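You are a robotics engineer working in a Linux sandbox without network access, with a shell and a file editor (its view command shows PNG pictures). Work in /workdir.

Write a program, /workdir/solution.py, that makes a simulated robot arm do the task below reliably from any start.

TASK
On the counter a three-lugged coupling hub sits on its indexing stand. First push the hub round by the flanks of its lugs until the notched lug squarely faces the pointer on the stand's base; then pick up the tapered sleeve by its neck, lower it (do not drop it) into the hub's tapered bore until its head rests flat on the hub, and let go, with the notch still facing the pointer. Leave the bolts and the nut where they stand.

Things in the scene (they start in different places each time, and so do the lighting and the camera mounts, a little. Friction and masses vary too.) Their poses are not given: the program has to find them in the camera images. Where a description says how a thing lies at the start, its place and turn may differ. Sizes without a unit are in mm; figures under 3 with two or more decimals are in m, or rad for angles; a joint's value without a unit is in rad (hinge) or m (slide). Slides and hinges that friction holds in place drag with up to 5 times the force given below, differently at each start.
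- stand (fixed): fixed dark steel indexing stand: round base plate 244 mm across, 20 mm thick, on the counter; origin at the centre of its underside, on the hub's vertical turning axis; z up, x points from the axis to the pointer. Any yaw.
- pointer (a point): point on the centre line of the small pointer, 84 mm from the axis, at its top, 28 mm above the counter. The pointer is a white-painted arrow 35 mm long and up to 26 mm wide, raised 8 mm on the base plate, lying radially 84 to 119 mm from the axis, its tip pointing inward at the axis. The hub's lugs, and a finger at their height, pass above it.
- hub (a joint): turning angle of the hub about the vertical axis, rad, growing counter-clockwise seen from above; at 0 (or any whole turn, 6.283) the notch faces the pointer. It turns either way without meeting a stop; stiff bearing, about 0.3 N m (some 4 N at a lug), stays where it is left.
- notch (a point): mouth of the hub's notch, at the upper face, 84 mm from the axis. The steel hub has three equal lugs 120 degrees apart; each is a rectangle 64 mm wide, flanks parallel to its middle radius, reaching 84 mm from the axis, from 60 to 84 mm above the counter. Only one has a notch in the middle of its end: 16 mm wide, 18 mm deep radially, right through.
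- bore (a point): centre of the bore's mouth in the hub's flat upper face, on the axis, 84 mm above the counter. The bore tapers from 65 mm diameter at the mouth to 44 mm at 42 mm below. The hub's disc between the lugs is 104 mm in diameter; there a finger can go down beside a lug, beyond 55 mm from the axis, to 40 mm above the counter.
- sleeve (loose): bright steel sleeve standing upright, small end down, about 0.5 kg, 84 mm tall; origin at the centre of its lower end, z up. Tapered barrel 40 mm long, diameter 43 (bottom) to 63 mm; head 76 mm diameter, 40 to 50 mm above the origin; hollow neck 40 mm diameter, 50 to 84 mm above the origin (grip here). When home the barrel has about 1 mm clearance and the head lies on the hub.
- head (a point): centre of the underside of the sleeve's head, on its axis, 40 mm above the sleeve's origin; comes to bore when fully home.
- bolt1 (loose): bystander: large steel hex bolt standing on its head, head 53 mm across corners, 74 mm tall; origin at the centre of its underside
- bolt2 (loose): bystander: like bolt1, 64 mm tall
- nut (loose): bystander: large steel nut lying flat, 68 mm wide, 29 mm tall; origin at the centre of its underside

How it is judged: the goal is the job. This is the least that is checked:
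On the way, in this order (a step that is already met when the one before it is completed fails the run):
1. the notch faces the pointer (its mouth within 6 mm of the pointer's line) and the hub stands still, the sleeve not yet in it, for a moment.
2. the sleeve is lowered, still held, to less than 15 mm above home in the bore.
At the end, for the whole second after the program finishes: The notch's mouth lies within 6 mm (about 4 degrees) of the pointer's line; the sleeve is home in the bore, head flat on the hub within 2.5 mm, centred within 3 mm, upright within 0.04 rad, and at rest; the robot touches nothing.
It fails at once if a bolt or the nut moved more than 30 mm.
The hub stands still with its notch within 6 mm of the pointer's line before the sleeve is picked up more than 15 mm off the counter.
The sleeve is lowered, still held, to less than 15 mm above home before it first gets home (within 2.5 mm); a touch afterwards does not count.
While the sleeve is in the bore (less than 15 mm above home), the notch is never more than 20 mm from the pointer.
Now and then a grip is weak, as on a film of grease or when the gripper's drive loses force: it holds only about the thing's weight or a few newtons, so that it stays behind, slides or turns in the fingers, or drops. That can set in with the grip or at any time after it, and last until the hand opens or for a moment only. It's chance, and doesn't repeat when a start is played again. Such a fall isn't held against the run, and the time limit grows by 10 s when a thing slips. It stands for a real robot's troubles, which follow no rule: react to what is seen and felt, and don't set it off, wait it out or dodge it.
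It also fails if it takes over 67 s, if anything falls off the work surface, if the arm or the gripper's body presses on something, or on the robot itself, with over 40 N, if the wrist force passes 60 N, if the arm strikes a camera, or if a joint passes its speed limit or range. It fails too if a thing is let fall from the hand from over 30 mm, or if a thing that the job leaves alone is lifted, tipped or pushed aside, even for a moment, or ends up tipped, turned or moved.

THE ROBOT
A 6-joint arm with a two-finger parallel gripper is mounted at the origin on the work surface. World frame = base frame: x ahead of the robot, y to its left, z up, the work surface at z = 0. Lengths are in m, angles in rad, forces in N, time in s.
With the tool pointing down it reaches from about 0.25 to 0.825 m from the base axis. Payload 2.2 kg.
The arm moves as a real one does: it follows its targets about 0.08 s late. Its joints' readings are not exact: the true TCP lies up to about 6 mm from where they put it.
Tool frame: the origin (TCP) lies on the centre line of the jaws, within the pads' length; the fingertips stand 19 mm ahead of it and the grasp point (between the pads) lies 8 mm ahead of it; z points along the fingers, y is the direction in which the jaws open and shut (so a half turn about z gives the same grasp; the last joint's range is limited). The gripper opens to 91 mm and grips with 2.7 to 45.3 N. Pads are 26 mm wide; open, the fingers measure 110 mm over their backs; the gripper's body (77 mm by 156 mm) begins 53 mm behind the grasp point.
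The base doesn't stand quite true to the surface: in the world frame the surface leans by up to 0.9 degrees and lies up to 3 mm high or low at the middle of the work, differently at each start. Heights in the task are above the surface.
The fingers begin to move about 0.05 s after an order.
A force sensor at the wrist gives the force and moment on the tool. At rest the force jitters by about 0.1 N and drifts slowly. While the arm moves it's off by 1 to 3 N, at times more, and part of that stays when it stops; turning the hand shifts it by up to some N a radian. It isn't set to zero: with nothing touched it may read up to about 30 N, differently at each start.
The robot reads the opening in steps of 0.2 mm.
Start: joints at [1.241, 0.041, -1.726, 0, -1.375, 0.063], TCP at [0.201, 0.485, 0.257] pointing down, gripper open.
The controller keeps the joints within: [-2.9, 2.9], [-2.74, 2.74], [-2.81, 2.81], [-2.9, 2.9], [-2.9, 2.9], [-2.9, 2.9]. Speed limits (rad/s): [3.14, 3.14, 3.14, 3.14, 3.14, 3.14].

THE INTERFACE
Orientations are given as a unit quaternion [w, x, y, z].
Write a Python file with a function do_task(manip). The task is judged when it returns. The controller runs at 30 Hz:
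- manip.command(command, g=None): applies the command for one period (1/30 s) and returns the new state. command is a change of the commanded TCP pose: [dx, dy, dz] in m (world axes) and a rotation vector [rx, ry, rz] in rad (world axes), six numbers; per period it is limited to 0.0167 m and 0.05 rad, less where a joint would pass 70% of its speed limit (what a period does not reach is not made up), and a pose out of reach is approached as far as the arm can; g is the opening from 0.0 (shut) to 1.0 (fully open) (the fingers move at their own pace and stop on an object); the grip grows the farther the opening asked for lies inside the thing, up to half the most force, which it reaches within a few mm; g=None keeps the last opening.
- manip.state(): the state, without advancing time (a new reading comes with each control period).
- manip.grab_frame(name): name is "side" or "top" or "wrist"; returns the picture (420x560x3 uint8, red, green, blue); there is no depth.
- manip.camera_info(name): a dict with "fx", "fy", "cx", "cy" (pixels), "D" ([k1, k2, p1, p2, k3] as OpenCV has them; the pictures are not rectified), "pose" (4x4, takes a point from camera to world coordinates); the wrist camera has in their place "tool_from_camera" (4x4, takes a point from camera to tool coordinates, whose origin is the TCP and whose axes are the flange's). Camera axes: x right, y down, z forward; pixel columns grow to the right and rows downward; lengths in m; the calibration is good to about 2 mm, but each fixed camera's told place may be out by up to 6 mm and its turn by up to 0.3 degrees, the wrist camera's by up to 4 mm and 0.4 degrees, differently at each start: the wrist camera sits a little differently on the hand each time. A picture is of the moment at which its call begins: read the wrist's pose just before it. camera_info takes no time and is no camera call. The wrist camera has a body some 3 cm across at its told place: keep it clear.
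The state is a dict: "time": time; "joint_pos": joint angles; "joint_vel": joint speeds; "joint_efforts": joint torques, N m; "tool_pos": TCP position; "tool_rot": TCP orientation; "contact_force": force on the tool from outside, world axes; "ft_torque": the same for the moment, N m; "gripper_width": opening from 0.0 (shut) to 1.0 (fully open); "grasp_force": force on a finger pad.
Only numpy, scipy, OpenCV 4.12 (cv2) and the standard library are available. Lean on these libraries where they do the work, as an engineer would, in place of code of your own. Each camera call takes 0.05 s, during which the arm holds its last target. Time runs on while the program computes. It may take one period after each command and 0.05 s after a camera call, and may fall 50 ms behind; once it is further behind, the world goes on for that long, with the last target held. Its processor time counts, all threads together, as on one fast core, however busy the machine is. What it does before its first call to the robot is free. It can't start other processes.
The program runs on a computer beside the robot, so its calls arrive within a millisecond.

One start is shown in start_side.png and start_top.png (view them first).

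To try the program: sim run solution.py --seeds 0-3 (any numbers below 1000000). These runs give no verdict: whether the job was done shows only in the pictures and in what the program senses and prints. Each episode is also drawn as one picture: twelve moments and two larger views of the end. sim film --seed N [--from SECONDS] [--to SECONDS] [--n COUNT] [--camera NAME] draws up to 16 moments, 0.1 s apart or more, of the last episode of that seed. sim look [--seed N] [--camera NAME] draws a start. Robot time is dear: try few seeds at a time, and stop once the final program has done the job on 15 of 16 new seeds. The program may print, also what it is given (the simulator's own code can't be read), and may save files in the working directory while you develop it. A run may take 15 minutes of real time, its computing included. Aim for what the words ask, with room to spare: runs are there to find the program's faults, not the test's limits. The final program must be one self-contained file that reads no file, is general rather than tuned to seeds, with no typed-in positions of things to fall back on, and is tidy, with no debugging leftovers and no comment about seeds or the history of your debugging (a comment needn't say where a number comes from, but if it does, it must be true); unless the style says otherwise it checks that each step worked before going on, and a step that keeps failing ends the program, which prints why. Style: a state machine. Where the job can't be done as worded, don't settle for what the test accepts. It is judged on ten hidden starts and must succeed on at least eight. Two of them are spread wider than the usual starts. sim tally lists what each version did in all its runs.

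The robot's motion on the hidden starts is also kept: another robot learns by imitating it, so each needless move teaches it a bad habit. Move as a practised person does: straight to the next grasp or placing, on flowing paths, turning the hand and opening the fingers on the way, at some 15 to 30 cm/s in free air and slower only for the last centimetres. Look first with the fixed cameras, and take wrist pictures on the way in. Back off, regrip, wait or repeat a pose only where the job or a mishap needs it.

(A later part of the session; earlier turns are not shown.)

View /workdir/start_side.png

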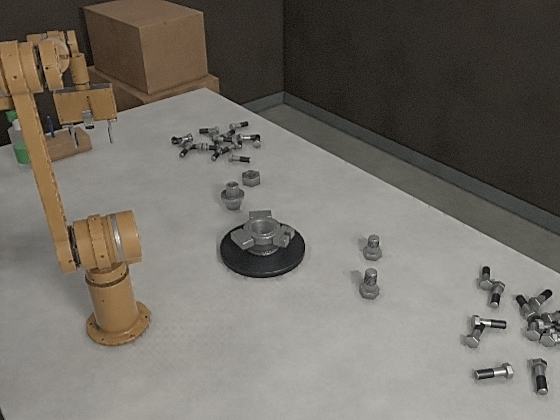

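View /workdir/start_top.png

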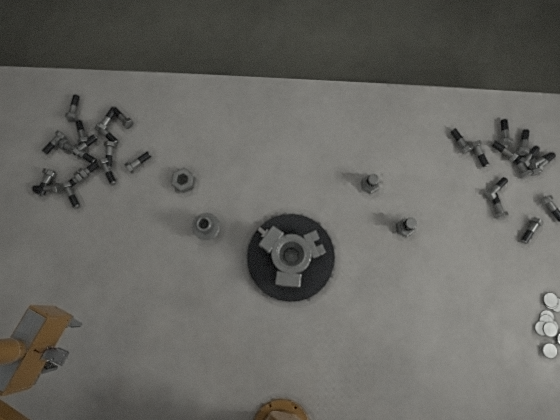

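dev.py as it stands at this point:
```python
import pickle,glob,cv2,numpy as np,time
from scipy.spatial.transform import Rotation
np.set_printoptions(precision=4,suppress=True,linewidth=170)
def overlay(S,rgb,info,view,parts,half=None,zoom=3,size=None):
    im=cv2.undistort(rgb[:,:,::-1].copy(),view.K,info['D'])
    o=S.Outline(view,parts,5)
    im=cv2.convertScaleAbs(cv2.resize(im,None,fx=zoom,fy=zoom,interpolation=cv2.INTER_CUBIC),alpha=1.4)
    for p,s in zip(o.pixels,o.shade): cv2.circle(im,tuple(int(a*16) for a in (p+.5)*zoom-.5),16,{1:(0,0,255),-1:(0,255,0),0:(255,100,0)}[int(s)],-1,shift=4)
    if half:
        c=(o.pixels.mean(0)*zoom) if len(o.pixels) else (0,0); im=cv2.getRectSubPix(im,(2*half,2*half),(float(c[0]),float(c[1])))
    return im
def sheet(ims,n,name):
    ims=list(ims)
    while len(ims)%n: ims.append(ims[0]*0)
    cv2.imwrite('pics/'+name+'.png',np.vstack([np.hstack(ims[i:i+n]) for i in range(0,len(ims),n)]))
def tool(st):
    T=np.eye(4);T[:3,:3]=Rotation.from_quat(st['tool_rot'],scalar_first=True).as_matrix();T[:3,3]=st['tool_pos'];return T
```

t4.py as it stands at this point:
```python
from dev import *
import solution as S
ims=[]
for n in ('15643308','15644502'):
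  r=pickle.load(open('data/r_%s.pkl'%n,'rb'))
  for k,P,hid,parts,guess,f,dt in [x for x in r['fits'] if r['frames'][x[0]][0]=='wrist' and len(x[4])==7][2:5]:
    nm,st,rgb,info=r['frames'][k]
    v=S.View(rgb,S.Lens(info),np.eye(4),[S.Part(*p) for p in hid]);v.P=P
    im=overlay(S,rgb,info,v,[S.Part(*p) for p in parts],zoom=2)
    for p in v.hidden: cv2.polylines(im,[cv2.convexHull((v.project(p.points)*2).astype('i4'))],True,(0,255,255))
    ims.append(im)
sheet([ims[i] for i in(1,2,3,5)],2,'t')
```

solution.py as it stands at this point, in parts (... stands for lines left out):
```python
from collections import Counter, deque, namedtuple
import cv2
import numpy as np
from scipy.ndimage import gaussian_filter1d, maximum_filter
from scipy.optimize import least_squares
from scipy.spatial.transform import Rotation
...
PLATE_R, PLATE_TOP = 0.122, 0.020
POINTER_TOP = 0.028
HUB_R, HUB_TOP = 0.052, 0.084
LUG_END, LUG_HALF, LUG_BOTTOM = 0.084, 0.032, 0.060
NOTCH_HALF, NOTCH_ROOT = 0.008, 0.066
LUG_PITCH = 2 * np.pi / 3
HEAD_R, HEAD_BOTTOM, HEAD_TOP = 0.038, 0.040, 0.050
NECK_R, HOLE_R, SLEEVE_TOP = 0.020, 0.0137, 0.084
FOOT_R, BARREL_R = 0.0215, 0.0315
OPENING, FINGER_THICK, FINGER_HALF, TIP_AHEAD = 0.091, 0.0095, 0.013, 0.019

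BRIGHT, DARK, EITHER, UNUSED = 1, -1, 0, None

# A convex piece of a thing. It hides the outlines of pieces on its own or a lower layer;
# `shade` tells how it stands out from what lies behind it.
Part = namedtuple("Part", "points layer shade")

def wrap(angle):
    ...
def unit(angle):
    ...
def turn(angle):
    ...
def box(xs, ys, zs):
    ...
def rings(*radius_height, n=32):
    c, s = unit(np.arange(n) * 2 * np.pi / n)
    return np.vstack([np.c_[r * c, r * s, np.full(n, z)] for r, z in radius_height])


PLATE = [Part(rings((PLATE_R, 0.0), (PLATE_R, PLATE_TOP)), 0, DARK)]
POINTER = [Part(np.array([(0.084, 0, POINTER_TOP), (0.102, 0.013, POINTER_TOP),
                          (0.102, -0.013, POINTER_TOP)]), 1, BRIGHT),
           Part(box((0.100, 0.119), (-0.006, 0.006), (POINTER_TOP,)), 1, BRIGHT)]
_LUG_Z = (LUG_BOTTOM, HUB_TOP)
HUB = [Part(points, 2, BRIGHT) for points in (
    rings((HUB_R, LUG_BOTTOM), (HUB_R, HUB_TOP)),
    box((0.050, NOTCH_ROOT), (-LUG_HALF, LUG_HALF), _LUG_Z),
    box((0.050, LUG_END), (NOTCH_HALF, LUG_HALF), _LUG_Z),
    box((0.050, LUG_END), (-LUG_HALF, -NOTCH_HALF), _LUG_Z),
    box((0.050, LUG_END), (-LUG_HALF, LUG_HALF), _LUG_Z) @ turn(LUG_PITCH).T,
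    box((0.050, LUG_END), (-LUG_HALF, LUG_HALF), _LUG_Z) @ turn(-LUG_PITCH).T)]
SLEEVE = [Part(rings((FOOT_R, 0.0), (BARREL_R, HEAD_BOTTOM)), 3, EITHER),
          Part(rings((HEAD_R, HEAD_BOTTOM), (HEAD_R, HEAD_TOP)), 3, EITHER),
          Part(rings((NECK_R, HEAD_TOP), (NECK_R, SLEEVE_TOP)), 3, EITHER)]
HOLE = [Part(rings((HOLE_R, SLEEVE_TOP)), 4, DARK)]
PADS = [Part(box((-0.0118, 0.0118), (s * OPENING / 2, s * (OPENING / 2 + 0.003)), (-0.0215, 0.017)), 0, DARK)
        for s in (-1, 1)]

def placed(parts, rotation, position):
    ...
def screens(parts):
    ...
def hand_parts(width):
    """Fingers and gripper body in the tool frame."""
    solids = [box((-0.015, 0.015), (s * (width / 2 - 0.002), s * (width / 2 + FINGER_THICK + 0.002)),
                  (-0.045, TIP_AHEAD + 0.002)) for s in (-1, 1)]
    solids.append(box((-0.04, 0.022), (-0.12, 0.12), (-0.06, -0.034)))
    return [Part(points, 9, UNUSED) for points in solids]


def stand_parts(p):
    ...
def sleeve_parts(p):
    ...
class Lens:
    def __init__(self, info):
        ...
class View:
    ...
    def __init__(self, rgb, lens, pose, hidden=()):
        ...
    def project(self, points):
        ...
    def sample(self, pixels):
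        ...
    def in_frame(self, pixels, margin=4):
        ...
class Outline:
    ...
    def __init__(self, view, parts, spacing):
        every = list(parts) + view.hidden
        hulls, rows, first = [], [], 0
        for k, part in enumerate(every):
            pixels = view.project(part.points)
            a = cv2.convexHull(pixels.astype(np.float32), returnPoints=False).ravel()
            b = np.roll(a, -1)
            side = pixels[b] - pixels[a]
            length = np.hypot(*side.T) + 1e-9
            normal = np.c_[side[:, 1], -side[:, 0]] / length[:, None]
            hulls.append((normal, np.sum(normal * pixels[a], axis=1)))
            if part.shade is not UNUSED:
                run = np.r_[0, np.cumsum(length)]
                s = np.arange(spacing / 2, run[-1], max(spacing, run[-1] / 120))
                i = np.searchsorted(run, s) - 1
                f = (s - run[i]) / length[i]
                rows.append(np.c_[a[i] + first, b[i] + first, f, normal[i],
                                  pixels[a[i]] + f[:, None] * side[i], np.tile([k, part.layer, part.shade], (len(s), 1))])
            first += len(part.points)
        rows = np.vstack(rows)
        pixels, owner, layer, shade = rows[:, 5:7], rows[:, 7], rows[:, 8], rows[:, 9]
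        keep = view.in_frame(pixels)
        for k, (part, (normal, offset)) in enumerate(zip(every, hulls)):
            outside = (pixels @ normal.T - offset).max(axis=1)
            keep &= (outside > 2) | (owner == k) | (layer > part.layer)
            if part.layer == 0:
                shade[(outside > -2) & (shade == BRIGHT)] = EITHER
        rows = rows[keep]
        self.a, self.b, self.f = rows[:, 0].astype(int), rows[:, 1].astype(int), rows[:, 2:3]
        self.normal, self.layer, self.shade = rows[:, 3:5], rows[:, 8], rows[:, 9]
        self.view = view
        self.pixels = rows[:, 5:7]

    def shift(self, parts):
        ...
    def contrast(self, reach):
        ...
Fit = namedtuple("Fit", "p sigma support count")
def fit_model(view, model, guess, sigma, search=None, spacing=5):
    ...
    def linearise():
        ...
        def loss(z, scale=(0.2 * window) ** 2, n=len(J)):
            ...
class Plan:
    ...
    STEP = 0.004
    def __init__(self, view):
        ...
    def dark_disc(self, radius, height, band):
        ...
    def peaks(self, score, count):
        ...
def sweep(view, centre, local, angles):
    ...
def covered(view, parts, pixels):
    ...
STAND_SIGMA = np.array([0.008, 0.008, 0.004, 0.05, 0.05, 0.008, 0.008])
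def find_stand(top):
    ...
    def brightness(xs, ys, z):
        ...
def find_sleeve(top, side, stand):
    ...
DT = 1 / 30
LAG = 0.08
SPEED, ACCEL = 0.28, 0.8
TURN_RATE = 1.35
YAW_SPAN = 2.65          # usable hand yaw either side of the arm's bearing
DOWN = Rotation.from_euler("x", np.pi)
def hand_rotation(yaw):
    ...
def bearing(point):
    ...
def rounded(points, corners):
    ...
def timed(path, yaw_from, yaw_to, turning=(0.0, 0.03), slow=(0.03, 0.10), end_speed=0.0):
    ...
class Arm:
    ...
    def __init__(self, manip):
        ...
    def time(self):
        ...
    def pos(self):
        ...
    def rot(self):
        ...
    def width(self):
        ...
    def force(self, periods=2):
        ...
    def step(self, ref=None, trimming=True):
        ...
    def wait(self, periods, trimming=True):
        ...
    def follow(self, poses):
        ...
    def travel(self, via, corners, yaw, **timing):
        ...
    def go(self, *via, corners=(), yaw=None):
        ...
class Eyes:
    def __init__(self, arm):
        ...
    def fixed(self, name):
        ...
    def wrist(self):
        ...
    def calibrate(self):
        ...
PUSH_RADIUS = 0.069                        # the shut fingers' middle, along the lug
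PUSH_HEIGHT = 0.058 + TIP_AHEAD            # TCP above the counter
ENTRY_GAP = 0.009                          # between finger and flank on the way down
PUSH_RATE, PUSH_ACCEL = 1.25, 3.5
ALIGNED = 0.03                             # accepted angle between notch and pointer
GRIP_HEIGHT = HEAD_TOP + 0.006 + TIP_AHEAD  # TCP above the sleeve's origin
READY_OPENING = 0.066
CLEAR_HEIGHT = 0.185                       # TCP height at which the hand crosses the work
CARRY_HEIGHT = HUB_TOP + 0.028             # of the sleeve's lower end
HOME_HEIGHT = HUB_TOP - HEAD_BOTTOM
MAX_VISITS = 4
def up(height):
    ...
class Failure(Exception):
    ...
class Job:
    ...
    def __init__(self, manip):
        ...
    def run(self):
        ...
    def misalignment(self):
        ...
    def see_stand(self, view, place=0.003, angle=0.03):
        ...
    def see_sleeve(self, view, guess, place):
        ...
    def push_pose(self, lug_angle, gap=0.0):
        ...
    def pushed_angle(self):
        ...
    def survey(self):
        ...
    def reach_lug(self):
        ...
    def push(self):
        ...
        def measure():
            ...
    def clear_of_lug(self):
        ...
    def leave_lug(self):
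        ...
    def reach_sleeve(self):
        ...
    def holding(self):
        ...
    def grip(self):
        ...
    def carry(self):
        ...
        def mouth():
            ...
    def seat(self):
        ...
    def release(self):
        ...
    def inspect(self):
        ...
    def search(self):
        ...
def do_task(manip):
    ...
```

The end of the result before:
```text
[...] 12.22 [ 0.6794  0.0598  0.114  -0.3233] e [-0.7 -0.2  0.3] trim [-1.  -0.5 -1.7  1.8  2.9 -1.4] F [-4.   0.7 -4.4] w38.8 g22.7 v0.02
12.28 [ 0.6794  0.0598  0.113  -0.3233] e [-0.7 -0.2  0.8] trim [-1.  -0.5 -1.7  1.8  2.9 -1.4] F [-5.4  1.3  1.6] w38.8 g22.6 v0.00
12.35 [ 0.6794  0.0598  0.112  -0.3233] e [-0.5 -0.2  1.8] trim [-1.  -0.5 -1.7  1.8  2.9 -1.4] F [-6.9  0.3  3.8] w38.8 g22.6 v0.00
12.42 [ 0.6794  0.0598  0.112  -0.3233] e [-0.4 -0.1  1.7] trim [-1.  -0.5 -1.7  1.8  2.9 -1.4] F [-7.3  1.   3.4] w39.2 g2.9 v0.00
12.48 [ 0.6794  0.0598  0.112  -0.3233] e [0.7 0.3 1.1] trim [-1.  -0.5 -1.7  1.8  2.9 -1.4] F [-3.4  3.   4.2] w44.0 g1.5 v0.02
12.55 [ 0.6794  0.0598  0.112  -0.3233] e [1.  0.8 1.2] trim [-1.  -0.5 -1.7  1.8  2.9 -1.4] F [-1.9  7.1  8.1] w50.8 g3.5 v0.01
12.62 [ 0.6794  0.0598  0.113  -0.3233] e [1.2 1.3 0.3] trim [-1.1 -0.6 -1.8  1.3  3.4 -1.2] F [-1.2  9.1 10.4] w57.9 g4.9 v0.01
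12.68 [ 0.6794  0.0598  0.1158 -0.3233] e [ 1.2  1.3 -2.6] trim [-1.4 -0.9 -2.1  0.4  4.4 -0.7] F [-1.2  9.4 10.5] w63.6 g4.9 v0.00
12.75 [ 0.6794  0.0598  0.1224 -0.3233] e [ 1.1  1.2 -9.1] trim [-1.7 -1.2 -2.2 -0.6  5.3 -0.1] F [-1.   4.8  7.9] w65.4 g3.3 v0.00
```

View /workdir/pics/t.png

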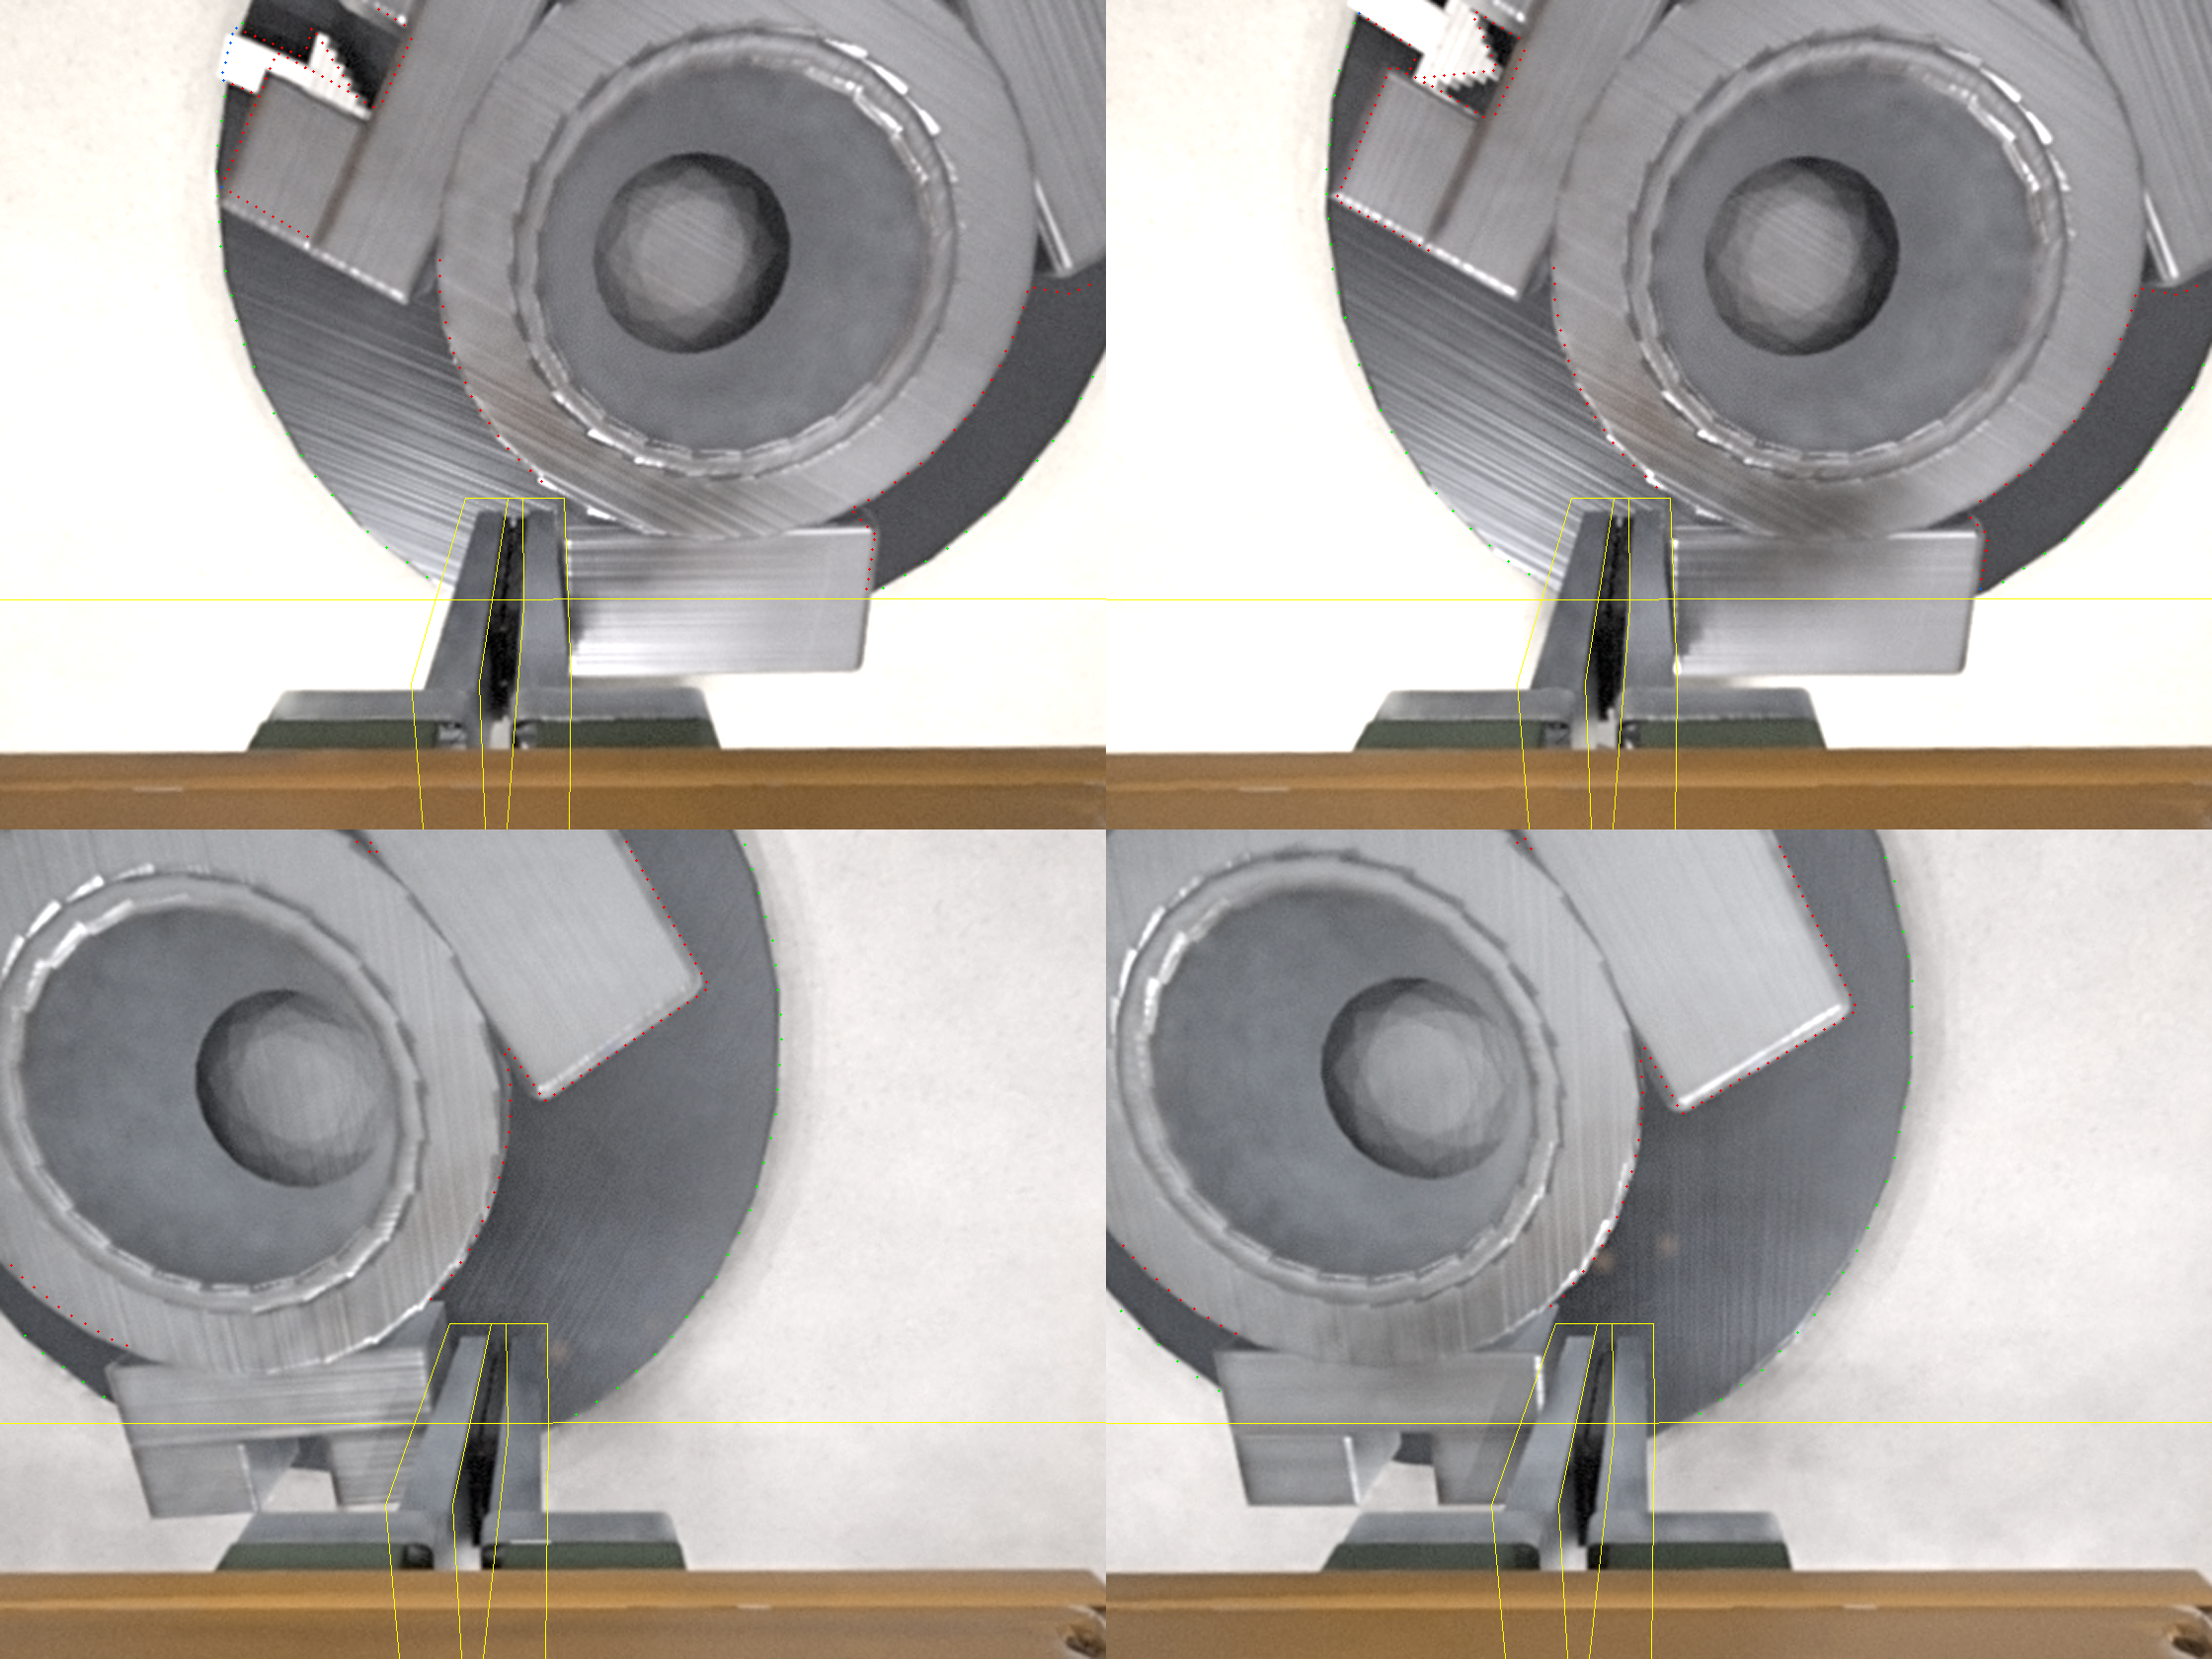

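```bash
cd /workdir; python3 - <<'E'
s=open('solution.py').read()
def rep(a,b):
    global s
    assert s.count(a)==1,(s.count(a),a)
    s=s.replace(a,b)
rep('''    solids.append(box((-0.04, 0.022), (-0.12, 0.12), (-0.06, -0.034)))
''','''    solids.append(box((-0.04, 0.014), (-width / 2 - 0.036, width / 2 + 0.036), (-0.06, -0.045)))
    solids.append(box((-0.04, 0.014), (-0.12, 0.12), (-0.07, -0.058)))
''')
rep("keep &= (outside > 2) | (owner == k) | (layer > part.layer)","keep &= (outside > np.where(layer == part.layer, -0.2, 2)) | (layer > part.layer)")
rep("pixels, owner, layer, shade = rows[:, 5:7], rows[:, 7], rows[:, 8], rows[:, 9]","pixels, layer, shade = rows[:, 5:7], rows[:, 7], rows[:, 8]")
rep("np.tile([k, part.layer, part.shade], (len(s), 1))","np.tile([part.layer, part.shade], (len(s), 1))")
rep("self.normal, self.layer, self.shade = rows[:, 3:5], rows[:, 8], rows[:, 9]","self.normal, self.shade = rows[:, 3:5], rows[:, 8]")
rep("for k, part in enumerate(every):\n            pixels","for part in every:\n            pixels")
rep("for k, (part, (normal, offset)) in enumerate(zip(every, hulls)):","for part, (normal, offset) in zip(every, hulls):")
rep("Part(rings((HEAD_R, HEAD_BOTTOM), (HEAD_R, HEAD_TOP)), 3, EITHER)","Part(rings((HEAD_R - BEVEL, HEAD_BOTTOM), (HEAD_R - BEVEL, HEAD_TOP)), 3, EITHER)")
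rep("FOOT_R, BARREL_R = 0.0215, 0.0315\n","FOOT_R, BARREL_R = 0.0215, 0.0315\nBEVEL = 0.0008           # what the head's rounded rim takes off its silhouette\n")
rep("rings((FOOT_R, 0.0), (BARREL_R, HEAD_BOTTOM))","rings((FOOT_R, 0.0), (BARREL_R, HEAD_BOTTOM + 0.002))")
rep("rings((NECK_R, HEAD_TOP), (NECK_R, SLEEVE_TOP))","rings((NECK_R, HEAD_TOP - 0.002), (NECK_R, SLEEVE_TOP))")
open('solution.py','w').write(s)
E
cat > t5.py <<'E'
import sys
from dev import *
import solution as S
ims=[]
for n in sys.argv[1:]:
  r=pickle.load(open('data/r_%s.pkl'%n,'rb'))
  cal=[x for x in r['fits'] if r['frames'][x[0]][0]=='wrist'][0][5][0]
  for k,P,hid,parts,guess,f,dt in [x for x in r['fits'] if r['frames'][x[0]][0]=='wrist' and len(x[4])==7]:
    nm,st,rgb,info=r['frames'][k];T=tool(st)
    v=S.View(rgb,S.Lens(info),np.eye(4),S.placed(S.hand_parts(st['gripper_width']*.091),T[:3,:3],T[:3,3])+[S.Part(*p) for p in hid if p[1]<9]);v.P=P
    g=S.fit_model(v,S.stand_parts,guess,[.003]*3+[.03,.02,.006,.006],{3:.075,4:.04})
    print('%.2f'%st['time'],g.p,g.sigma[3:5],'mis %.1f'%(S.wrap(g.p[4]-g.p[3])*84),'%.2f'%g.support,g.count)
    if st['gripper_width']<.1 and st['tool_pos'][2]<.09:
      im=overlay(S,rgb,info,v,S.stand_parts(g.p),zoom=2)
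      for p in v.hidden: cv2.polylines(im,[cv2.convexHull((v.project(p.points)*2).astype('i4'))],True,(0,255,255))
      ims.append(im)
sheet([ims[i] for i in(1,2,3,5)],2,'t')
E
python3 t5.py 15643308 15644502
```

View /workdir/pics/t.png

```text
2.16 [ 0.6135  0.0191  0.0002  1.4472  3.2583  0.0041 -0.001 ] [0.0046 0.006 ] mis 152.1 0.60 150
2.48 [ 0.6128  0.0184  0.0003  1.4589  3.2586  0.0089 -0.0028] [0.0026 0.0055] mis 151.2 0.74 232
4.53 [ 0.6121  0.0167  0.0007  2.7327  3.2686  0.0074 -0.0024] [0.0045 0.0038] mis 45.0 0.46 106
4.91 [ 0.6125  0.0157 -0.0002  3.1521  3.2632  0.0091 -0.001 ] [0.0025 0.0033] mis 9.3 0.59 141
5.46 [ 0.6127  0.0158 -0.0003  3.2756  3.2525  0.008  -0.0002] [0.0024 0.0031] mis -1.9 0.67 159
8.91 [ 0.6124  0.0153 -0.0006  3.2863  3.2637  0.0042 -0.0054] [0.0029 0.004 ] mis -1.9 0.75 219
11.46 [ 0.6134  0.0155 -0.0001  3.2862  3.2608  0.0065 -0.0059] [0.0035 0.0048] mis -2.1 0.71 226
2.68 [ 0.6697  0.0637 -0.0029  5.1872  2.8157  0.0001  0.0034] [0.018  0.0198] mis -199.2 0.13 34
3.00 [ 0.6798  0.0567 -0.0042  5.1619  2.8309 -0.0037 -0.0007] [0.0035 0.0057] mis -195.8 0.78 227
5.48 [ 0.6784  0.0591 -0.0024  3.3741  2.8271 -0.0004  0.0022] [0.006  0.0181] mis -46.0 0.50 94
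5.83 [ 0.6785  0.06   -0.002   3.0068  2.83    0.0015  0.0036] [0.0022 0.0099] mis -14.8 0.73 139
6.42 [ 0.6787  0.0603 -0.0018  2.8274  2.8289  0.0022  0.0021] [0.0021 0.0178] mis 0.1 0.76 139
10.70 [ 0.6797  0.06   -0.0037  2.824   2.8287  0.0008  0.0021] [0.0033 0.0172] mis 0.4 0.86 210
13.22 [ 0.679   0.0591 -0.0036  2.8217  2.8342 -0.0001  0.0033] [0.0034 0.0095] mis 1.0 0.85 253
```

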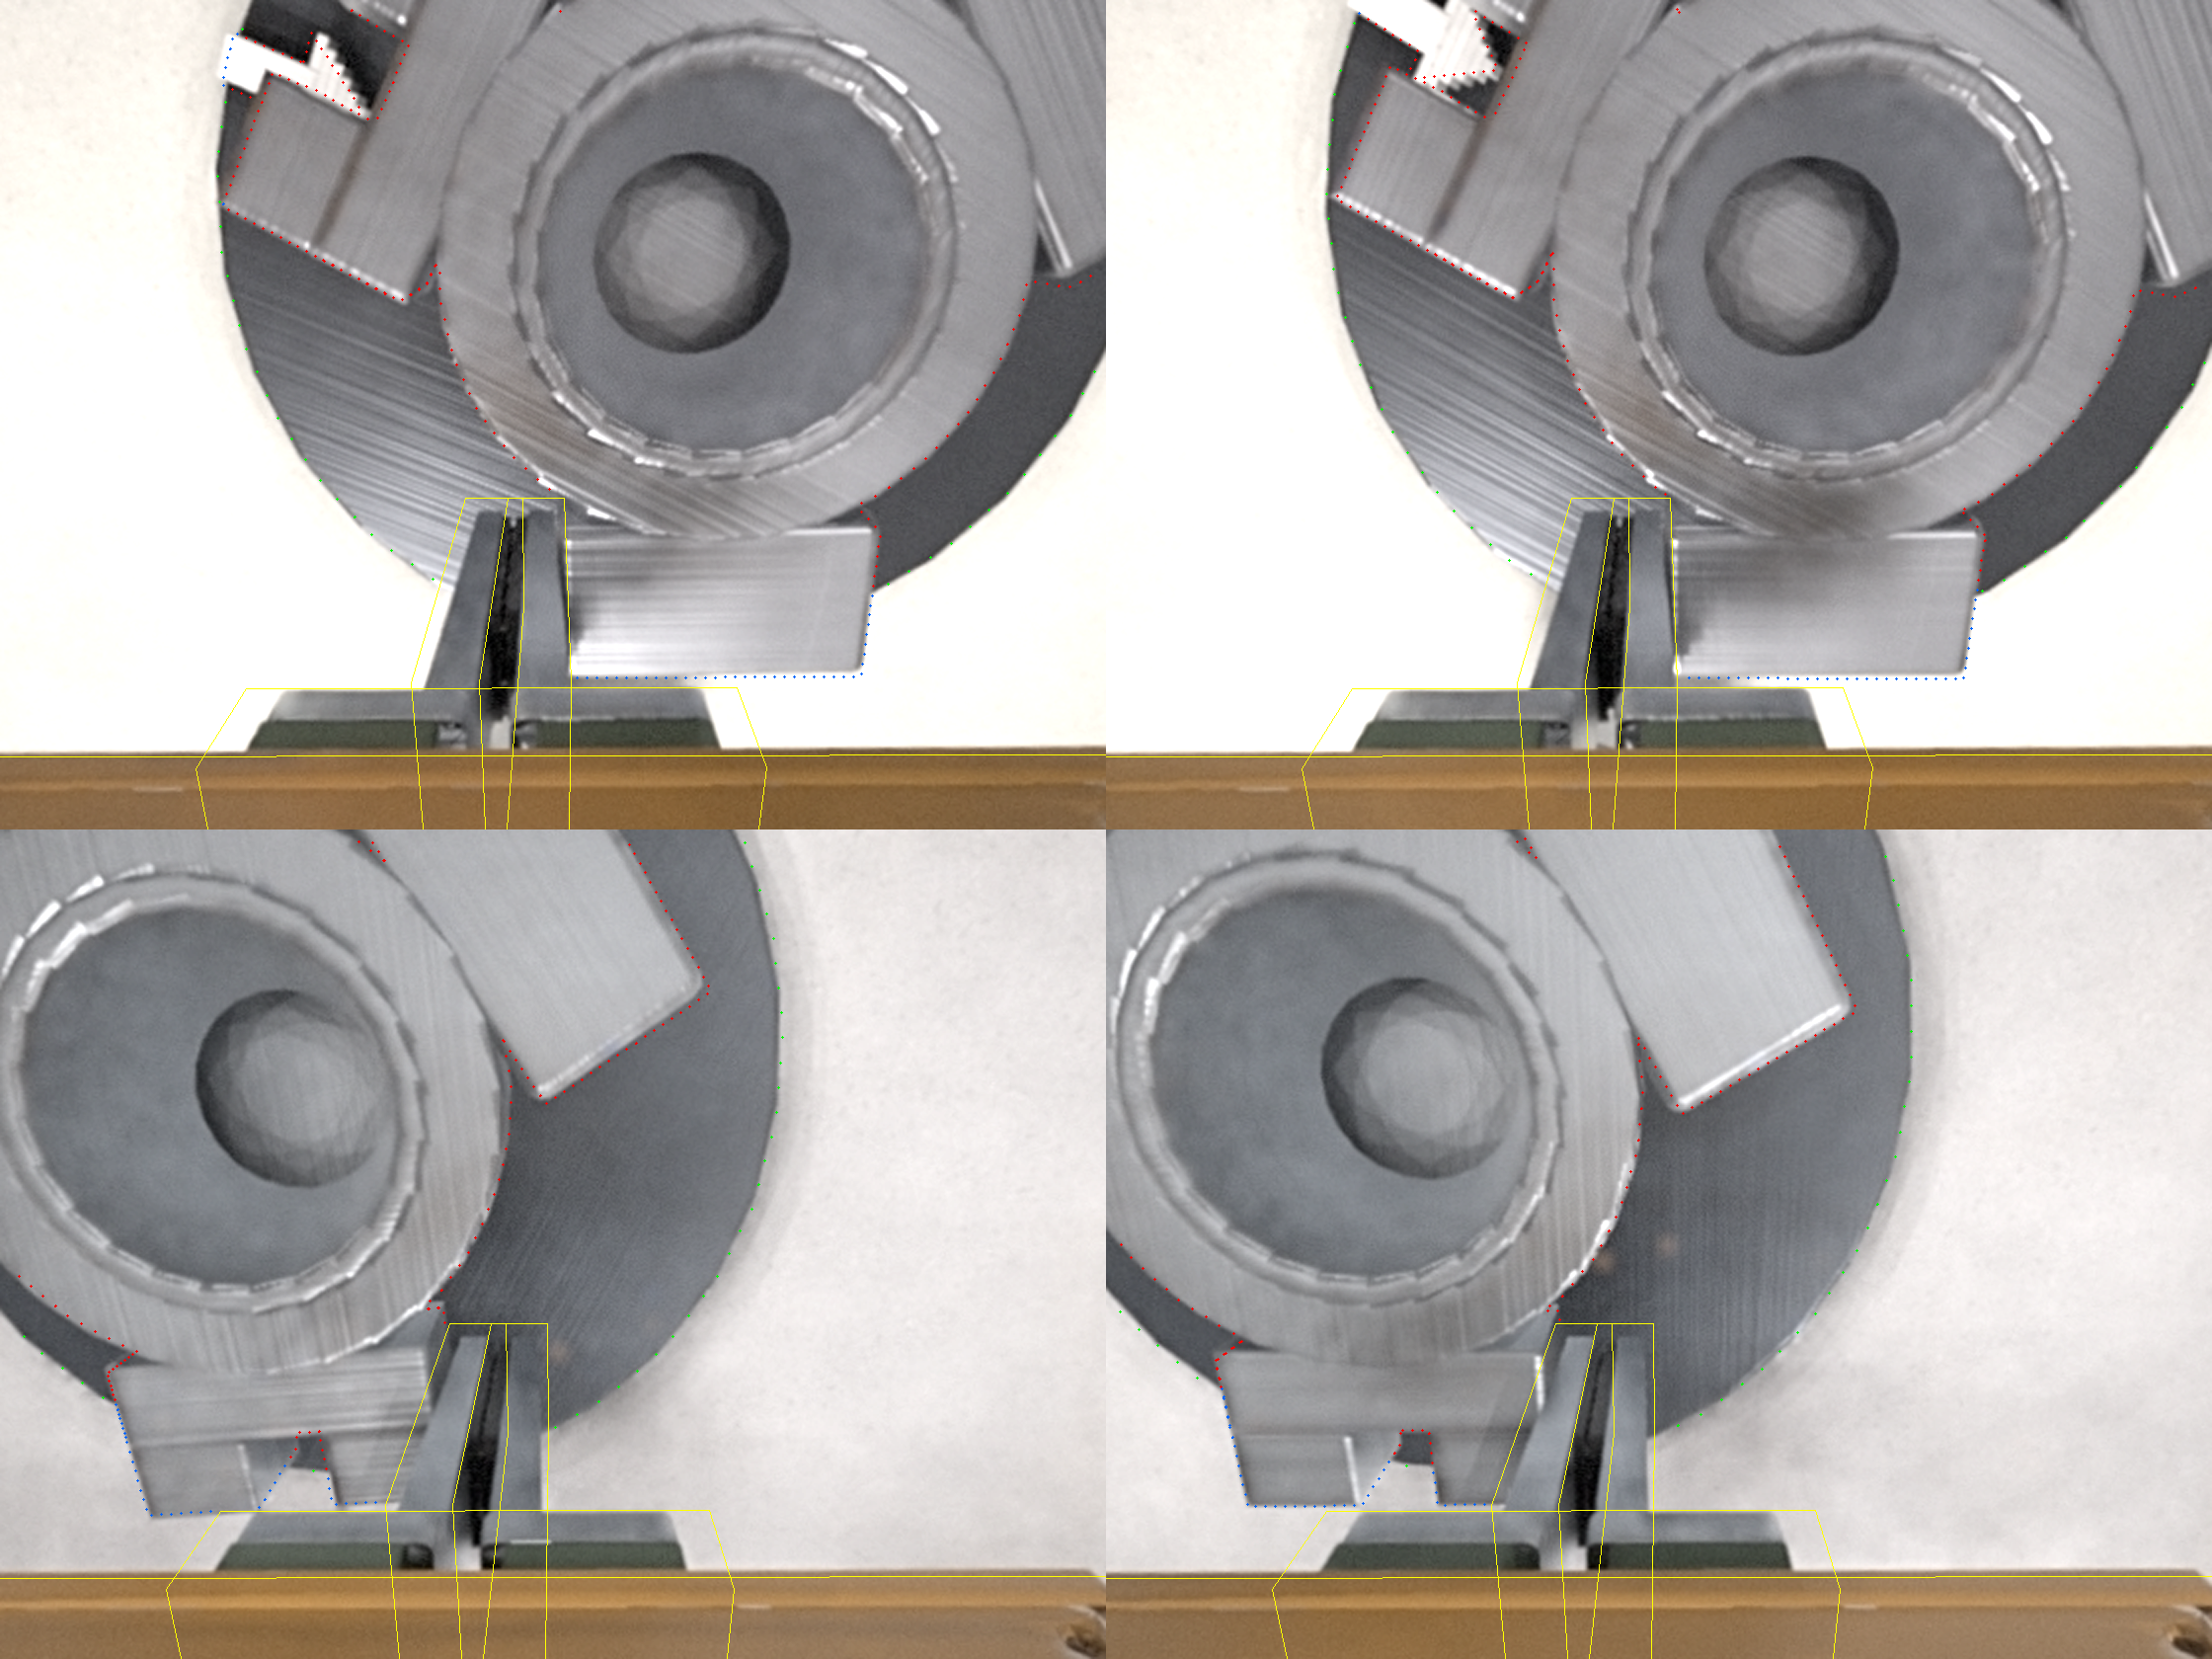

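```bash
cd /workdir; cat > t6.py <<'E'
from dev import *
import solution as S
ims=[]
for fn,ks in (('data/w_-62.pkl',(4,5)),('data/w_-68.pkl',(4,))):
    fr,log,c,s=pickle.load(open(fn,'rb'))
    top=S.View(fr[0][2],S.Lens(fr[0][3]),fr[0][3]['pose']);st=S.find_stand(top)
    wi=fr[2][3];TC=wi['tool_from_camera'].copy();L=S.Lens(wi)
    TC[:3,3]-=S.fit_model(S.View(fr[2][2],L,TC),lambda p:S.placed(S.PADS,np.eye(3),p),np.zeros(3),[.003]*3,{0:.005,1:.005,2:.004},spacing=3).p
    for k in ks:
        n,state,rgb,info=fr[k];T=tool(state)
        v=S.View(rgb,L,T@TC,S.placed(S.hand_parts(0),T[:3,:3],T[:3,3]))
        p=S.fit_model(v,S.stand_parts,st.p,S.STAND_SIGMA,{0:.018,1:.018}).p
        lean=cv2.Rodrigues(np.array([p[5],p[6],0.]))[0];o=p[:3]+[0,0,.084]-.084*lean[:,2]
        X,Y=np.meshgrid(np.arange(.075,.13,.0001),np.arange(-.02,.02,.0001))
        im=v.sample(v.project(np.dstack([X,Y,X*0+.028])@(lean@S.turn(p[4])).T+o))
        im=cv2.cvtColor(np.clip(im,0,255).astype('u1'),cv2.COLOR_GRAY2BGR)
        for x in range(50,550,50):
            for y in range(0,400,50): cv2.circle(im,(x,y),2,(0,0,255),-1)
        for q in S.POINTER: cv2.polylines(im,[cv2.convexHull(((q.points[:,:2]-[.075,-.02])*1e4).astype('i4'))],True,(0,255,0))
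        ims.append(im)
sheet(ims,3,'t')
E
python3 t6.py
```

View /workdir/pics/t.png

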